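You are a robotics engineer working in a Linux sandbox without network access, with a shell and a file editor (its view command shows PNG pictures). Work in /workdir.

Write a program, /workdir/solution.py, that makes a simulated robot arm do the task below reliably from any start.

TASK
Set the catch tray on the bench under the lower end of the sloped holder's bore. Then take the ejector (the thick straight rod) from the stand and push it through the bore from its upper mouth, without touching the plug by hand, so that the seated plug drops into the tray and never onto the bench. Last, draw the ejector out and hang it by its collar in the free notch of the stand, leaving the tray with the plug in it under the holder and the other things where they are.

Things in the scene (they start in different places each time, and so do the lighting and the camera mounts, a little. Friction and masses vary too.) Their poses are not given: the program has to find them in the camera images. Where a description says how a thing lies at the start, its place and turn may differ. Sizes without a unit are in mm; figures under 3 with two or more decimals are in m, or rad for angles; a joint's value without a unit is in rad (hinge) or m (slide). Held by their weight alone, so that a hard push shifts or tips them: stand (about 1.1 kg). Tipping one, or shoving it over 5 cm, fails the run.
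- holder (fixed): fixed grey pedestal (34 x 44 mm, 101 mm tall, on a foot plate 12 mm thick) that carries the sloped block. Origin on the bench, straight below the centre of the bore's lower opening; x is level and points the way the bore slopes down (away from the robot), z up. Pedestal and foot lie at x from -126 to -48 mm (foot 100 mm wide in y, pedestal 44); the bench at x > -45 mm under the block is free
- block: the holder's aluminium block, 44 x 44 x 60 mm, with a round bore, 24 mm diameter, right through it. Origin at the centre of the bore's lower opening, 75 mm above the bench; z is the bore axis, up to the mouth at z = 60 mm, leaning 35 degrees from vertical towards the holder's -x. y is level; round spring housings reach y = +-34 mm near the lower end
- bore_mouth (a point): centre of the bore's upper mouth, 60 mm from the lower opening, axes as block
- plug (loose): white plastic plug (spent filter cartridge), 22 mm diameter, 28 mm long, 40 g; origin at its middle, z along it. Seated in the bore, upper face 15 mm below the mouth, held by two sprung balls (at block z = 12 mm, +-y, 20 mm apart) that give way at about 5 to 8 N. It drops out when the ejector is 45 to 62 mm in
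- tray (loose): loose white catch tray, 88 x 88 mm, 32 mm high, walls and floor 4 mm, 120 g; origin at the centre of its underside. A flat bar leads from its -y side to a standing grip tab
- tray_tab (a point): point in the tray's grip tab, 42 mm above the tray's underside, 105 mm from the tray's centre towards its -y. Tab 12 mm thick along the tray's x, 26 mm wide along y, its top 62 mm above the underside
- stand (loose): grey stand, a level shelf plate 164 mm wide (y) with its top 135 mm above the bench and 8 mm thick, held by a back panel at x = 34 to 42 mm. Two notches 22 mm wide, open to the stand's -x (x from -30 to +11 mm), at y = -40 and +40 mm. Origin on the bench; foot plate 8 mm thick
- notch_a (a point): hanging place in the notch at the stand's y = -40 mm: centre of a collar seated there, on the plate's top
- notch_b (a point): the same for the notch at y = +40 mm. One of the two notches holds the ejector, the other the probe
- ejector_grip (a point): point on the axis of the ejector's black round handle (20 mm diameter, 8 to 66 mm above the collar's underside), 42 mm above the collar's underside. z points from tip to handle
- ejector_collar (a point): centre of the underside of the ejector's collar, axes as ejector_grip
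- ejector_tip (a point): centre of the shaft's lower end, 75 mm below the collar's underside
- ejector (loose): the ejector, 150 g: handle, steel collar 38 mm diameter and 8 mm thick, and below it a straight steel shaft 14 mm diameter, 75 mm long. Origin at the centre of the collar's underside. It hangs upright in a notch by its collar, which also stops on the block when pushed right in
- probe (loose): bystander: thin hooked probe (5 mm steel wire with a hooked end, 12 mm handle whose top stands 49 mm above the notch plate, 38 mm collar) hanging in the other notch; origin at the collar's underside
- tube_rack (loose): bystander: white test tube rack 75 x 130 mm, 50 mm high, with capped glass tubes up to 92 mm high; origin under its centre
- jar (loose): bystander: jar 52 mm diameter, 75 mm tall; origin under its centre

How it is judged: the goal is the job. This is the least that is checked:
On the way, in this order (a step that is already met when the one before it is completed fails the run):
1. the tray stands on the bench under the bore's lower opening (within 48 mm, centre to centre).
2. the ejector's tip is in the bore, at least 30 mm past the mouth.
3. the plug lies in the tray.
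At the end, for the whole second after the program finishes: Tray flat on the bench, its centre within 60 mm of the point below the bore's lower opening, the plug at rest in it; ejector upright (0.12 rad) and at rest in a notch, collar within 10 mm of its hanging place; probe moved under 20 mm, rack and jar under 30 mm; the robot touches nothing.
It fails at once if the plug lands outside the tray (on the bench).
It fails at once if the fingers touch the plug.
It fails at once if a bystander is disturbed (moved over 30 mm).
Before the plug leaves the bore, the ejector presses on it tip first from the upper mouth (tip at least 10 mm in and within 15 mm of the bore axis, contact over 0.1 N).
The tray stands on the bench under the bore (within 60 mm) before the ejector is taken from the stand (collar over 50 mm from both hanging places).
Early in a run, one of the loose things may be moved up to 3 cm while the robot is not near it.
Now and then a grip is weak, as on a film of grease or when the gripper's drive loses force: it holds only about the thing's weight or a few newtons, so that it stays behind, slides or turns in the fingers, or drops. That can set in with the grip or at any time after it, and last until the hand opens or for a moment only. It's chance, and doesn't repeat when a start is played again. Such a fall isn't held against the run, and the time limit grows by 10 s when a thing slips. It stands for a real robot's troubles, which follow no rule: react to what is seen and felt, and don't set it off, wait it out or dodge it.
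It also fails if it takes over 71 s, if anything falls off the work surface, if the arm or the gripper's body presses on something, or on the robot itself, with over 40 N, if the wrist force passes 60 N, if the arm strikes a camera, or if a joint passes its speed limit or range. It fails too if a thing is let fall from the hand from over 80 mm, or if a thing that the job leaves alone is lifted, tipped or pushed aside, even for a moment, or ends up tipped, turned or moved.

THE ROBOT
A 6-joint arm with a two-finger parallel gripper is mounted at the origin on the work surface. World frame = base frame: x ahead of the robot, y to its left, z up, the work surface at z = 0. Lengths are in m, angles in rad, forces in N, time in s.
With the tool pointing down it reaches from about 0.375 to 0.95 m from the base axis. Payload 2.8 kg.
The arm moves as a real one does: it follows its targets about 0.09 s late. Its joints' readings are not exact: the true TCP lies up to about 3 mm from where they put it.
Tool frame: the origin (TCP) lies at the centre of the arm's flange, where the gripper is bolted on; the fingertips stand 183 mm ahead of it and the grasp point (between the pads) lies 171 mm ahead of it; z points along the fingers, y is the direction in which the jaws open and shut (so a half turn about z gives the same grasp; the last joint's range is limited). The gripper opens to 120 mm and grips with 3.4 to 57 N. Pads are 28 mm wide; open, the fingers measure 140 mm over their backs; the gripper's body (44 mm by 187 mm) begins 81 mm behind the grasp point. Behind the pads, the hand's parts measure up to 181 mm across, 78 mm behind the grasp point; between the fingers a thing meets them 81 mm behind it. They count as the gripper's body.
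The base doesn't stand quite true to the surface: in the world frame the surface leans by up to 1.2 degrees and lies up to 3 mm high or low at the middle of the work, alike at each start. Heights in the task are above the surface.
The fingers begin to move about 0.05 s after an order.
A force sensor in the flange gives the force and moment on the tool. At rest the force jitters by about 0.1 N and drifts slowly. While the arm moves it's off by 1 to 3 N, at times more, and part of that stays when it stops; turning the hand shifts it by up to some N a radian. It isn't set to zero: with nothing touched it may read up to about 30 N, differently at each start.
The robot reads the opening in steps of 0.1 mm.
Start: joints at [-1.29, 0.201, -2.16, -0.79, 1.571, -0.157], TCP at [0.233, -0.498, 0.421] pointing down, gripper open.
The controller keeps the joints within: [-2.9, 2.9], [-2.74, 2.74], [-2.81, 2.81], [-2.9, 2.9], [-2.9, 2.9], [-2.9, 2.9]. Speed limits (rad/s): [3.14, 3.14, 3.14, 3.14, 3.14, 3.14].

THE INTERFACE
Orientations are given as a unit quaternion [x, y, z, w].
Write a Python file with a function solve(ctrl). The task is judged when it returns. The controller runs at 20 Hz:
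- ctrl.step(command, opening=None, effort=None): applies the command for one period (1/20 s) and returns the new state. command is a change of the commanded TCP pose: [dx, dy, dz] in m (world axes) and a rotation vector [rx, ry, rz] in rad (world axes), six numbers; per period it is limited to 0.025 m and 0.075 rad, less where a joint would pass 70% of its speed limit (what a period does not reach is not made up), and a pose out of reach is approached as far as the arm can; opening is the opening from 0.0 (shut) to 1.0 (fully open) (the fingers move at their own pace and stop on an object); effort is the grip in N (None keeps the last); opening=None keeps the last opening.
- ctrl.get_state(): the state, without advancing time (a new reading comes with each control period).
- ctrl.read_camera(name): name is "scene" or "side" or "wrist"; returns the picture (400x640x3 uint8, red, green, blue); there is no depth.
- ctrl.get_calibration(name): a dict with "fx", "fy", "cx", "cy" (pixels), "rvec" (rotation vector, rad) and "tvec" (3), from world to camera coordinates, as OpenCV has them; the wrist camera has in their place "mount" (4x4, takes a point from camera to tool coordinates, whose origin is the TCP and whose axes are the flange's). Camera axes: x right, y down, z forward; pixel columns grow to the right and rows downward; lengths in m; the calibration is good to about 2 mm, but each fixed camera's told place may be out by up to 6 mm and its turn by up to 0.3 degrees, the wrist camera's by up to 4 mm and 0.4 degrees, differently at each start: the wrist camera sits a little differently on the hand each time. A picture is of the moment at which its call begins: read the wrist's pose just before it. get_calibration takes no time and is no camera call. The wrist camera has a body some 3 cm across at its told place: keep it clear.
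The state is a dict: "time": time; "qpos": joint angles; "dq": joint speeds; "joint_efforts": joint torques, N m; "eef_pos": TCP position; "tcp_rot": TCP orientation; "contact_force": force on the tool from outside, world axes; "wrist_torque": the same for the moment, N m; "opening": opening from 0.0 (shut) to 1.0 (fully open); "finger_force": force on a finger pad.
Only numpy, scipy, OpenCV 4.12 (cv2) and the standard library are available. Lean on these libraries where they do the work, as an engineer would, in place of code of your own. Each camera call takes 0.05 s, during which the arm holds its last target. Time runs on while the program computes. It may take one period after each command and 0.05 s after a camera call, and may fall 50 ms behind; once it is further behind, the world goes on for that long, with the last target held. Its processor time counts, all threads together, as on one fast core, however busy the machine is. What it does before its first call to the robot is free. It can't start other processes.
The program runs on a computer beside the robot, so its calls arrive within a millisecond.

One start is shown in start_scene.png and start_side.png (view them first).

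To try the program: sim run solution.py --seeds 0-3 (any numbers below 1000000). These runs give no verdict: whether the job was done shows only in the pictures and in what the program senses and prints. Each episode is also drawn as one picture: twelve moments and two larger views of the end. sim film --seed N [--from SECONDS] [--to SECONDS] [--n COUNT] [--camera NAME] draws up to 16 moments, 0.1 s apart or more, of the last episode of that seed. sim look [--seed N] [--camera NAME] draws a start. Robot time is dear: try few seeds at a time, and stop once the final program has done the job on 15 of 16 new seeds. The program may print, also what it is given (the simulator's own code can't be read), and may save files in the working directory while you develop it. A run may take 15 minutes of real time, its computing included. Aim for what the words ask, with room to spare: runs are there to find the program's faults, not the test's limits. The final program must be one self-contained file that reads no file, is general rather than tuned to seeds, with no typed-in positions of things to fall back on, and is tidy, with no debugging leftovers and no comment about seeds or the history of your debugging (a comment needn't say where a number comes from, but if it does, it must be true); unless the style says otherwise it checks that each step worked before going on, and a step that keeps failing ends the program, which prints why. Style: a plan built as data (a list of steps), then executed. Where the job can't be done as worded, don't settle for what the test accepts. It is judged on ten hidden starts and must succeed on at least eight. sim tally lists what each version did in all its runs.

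View /workdir/start_scene.png

View /workdir/start_side.png

```bash
cd /workdir; ls -la; sim --help; sim run --help; sim look --help; sim film --help; python3 -V; nproc
```

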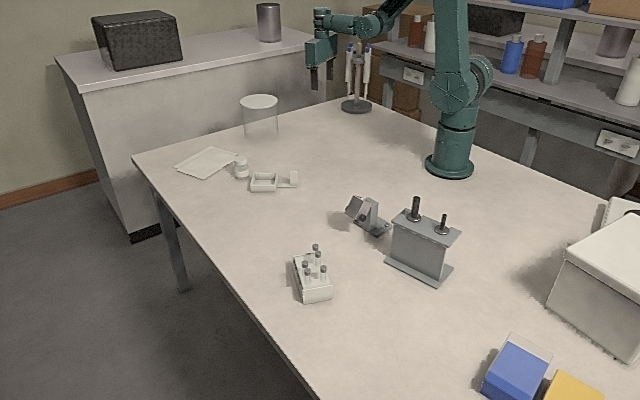

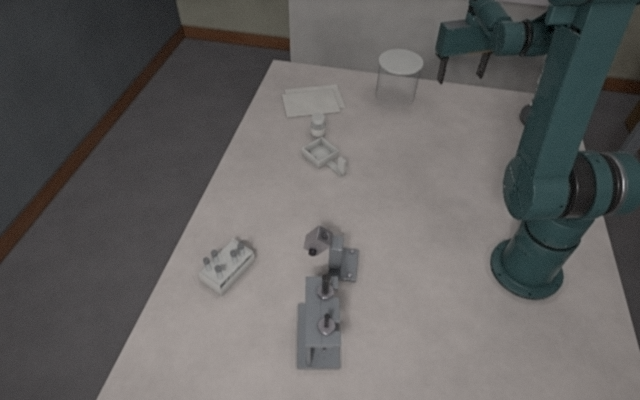

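```text
total 664
drwxr-xr-x  3 agent agent   4096 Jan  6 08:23 .
drwxr-xr-x 23 root  root    4096 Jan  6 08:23 ..
drwxr-xr-x  2 agent agent   4096 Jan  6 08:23 pics
-rw-r--r--  1 agent agent 365569 Jan  1  1970 start_scene.png
-rw-r--r--  1 agent agent 298156 Jan  1  1970 start_side.png
usage: sim [-h] {run,look,film,tally} ...

positional arguments:
  {run,look,film,tally}

options:
  -h, --help            show this help message and exit
usage: sim run [-h] [--seeds SEEDS] [--film] program

positional arguments:
  program

options:
  -h, --help     show this help message and exit
  --seeds SEEDS
  --film
usage: sim look [-h] [--seed SEED] [--camera CAMERA]

options:
  -h, --help       show this help message and exit
  --seed SEED
  --camera CAMERA
usage: sim film [-h] [--seed SEED] [--from START] [--to STOP] [--n N]
                [--camera CAMERA]

options:
  -h, --help       show this help message and exit
  --seed SEED
  --from START
  --to STOP
  --n N
  --camera CAMERA
Python 3.13.15
4
```

```bash
cd /workdir; for s in 0 1 2 3; do for c in scene side wrist; do sim look --seed $s --camera $c; done; done; ls pics; sim tally; python3 -c "import cv2,scipy,numpy;print(cv2.__version__,scipy.__version__,numpy.__version__)"; pip list 2>/dev/null
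```

```text
picture: /workdir/pics/look_1.png
picture: /workdir/pics/look_2.png
picture: /workdir/pics/look_3.png
picture: /workdir/pics/look_4.png
picture: /workdir/pics/look_5.png
picture: /workdir/pics/look_6.png
picture: /workdir/pics/look_7.png
picture: /workdir/pics/look_8.png
picture: /workdir/pics/look_9.png
picture: /workdir/pics/look_10.png
picture: /workdir/pics/look_11.png
picture: /workdir/pics/look_12.png
look_1.png
look_10.png
look_11.png
look_12.png
look_2.png
look_3.png
look_4.png
look_5.png
look_6.png
look_7.png
look_8.png
look_9.png
no runs yet
4.12.0 1.16.1 2.3.5
```

```bash
cd /workdir; python3 -c "
import cv2,numpy as np
im=[cv2.imread(f'pics/look_{i}.png') for i in range(1,13)]
print(im[0].shape)
cv2.imwrite('m.png',np.vstack([np.hstack(im[i*3:i*3+3]) for i in range(4)]))"
```

View /workdir/m.png

```text
(400, 640, 3)
```

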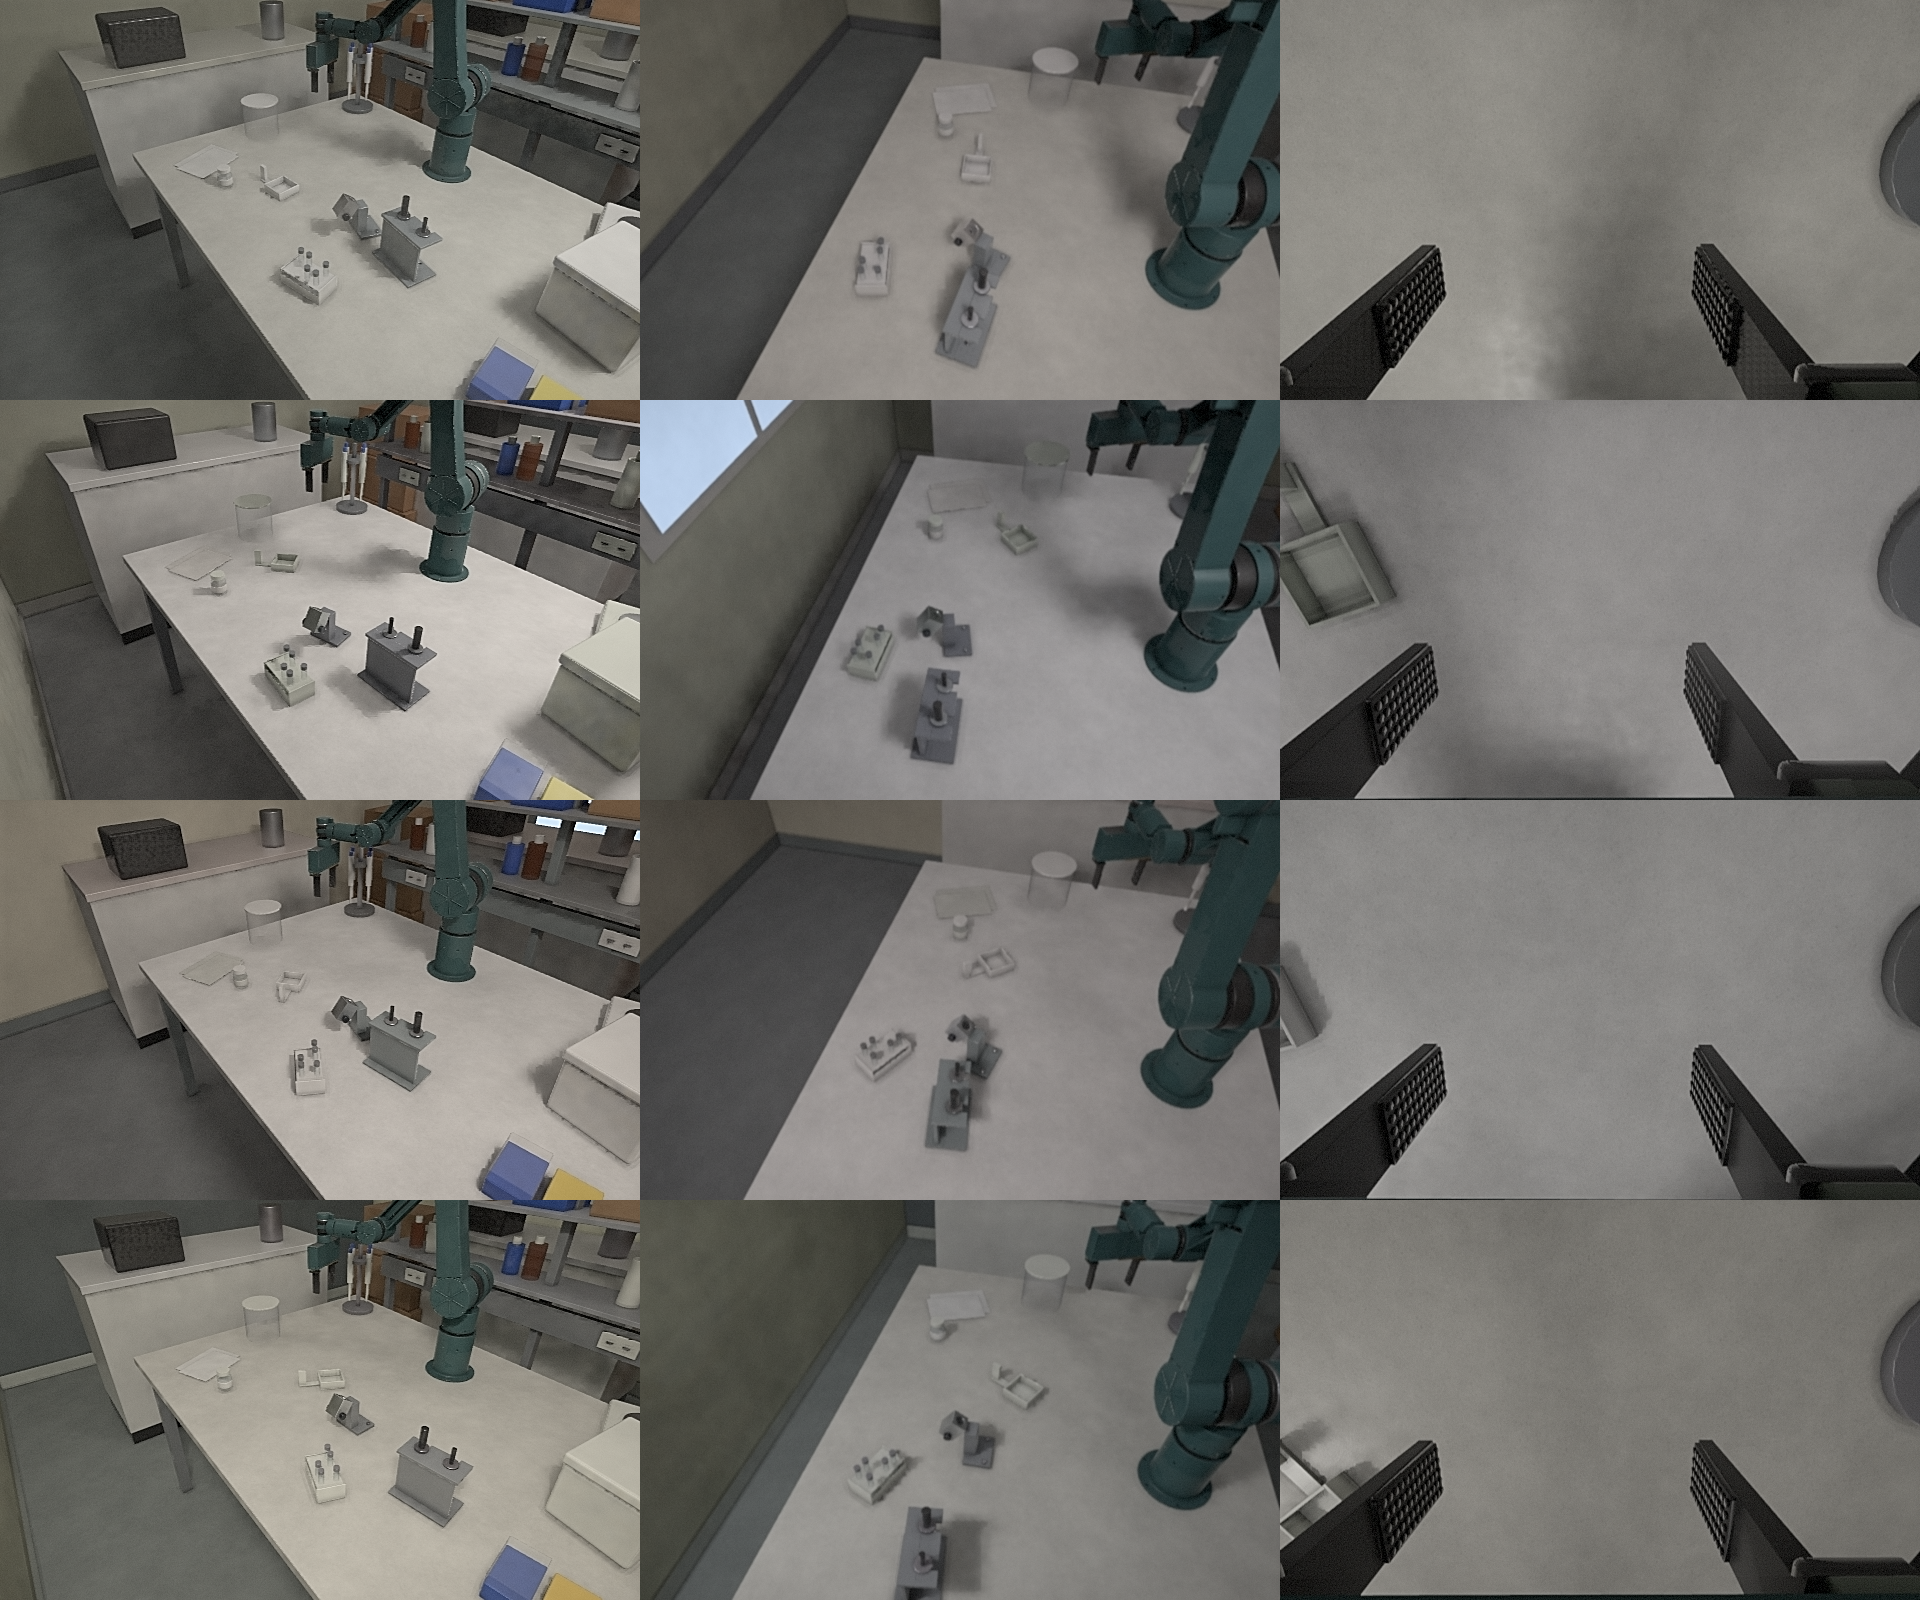

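```bash
cd /workdir; mkdir -p dev data; cat > dev/p0.py <<'E'
import numpy as np, pickle
def solve(ctrl):
    np.set_printoptions(precision=4,suppress=True)
    print(ctrl.get_state())
    c={n:ctrl.get_calibration(n) for n in ('scene','side','wrist')}
    print(c)
    pickle.dump(c,open('data/cal0.pkl','wb'))
E
time sim run dev/p0.py --seeds 0; ls data
```

```text
seed 0: ran (1.3 s)
  peaks (forces smoothed over 0.04 s; joint_speed as a share of its limit): {'wrist_N': 0.03, 'joint_speed': 0.0}
  printed:
    {'time': 0.0, 'qpos': array([-1.2905,  0.2008, -2.1606, -0.7857,  1.5707, -0.1574]), 'dq': array([ 0.001 , -0.0012, -0.001 , -0.0014, -0.0031, -0.    ]), 'joint_efforts': array([  0.3193, -40.9819,  23.6245,  -3.8587,   0.0165,   0.0033]), 'eef_pos': array([ 0.233 , -0.4978,  0.4201]), 'tcp_rot': array([ 0.8438, -0.5367, -0.0019, -0.0016]), 'contact_force': array([  7.474 ,  13.8706, -23.2018]), 'wrist_torque': array([ 0.431 , -0.0339,  0.1201]), 'finger_force': 0.0, 'opening': 0.9997335109926715}
    {'scene': {'fx': 414.78661932427974, 'fy': 414.78661932427974, 'cx': 320.76384222116496, 'cy': 198.44472800689985, 'rvec': array([ 0.7732,  2.4131, -1.2782]), 'tvec': array([ 0.4778, -0.1012,  1.6105])}, 'side': {'fx': 438.54914615790517, 'fy': 438.54914615790517, 'cx': 312.5935957727135, 'cy': 198.01831392851352, 'rvec': array([ 0.3671, -2.8594,  1.0855]), 'tvec': array([0.5915, 0.2056, 1.1406])}, 'wrist': {'fx': 366.66118904076393, 'fy': 366.66118904076393, 'cx': 316.4349108279424, 'cy': 201.0115554372728, 'mount': array([[-0.001 , -0.9576, -0.2882,  0.0816],
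           [ 1.    , -0.001 , -0.0001,  0.0158],
           [-0.0002, -0.2882,  0.9576,  0.02  ],
           [ 0.    ,  0.    ,  0.    ,  1.    ]])}}
1 run
cal0.pkl

real	0m1.192s
user	0m0.024s
sys	0m0.012s
```

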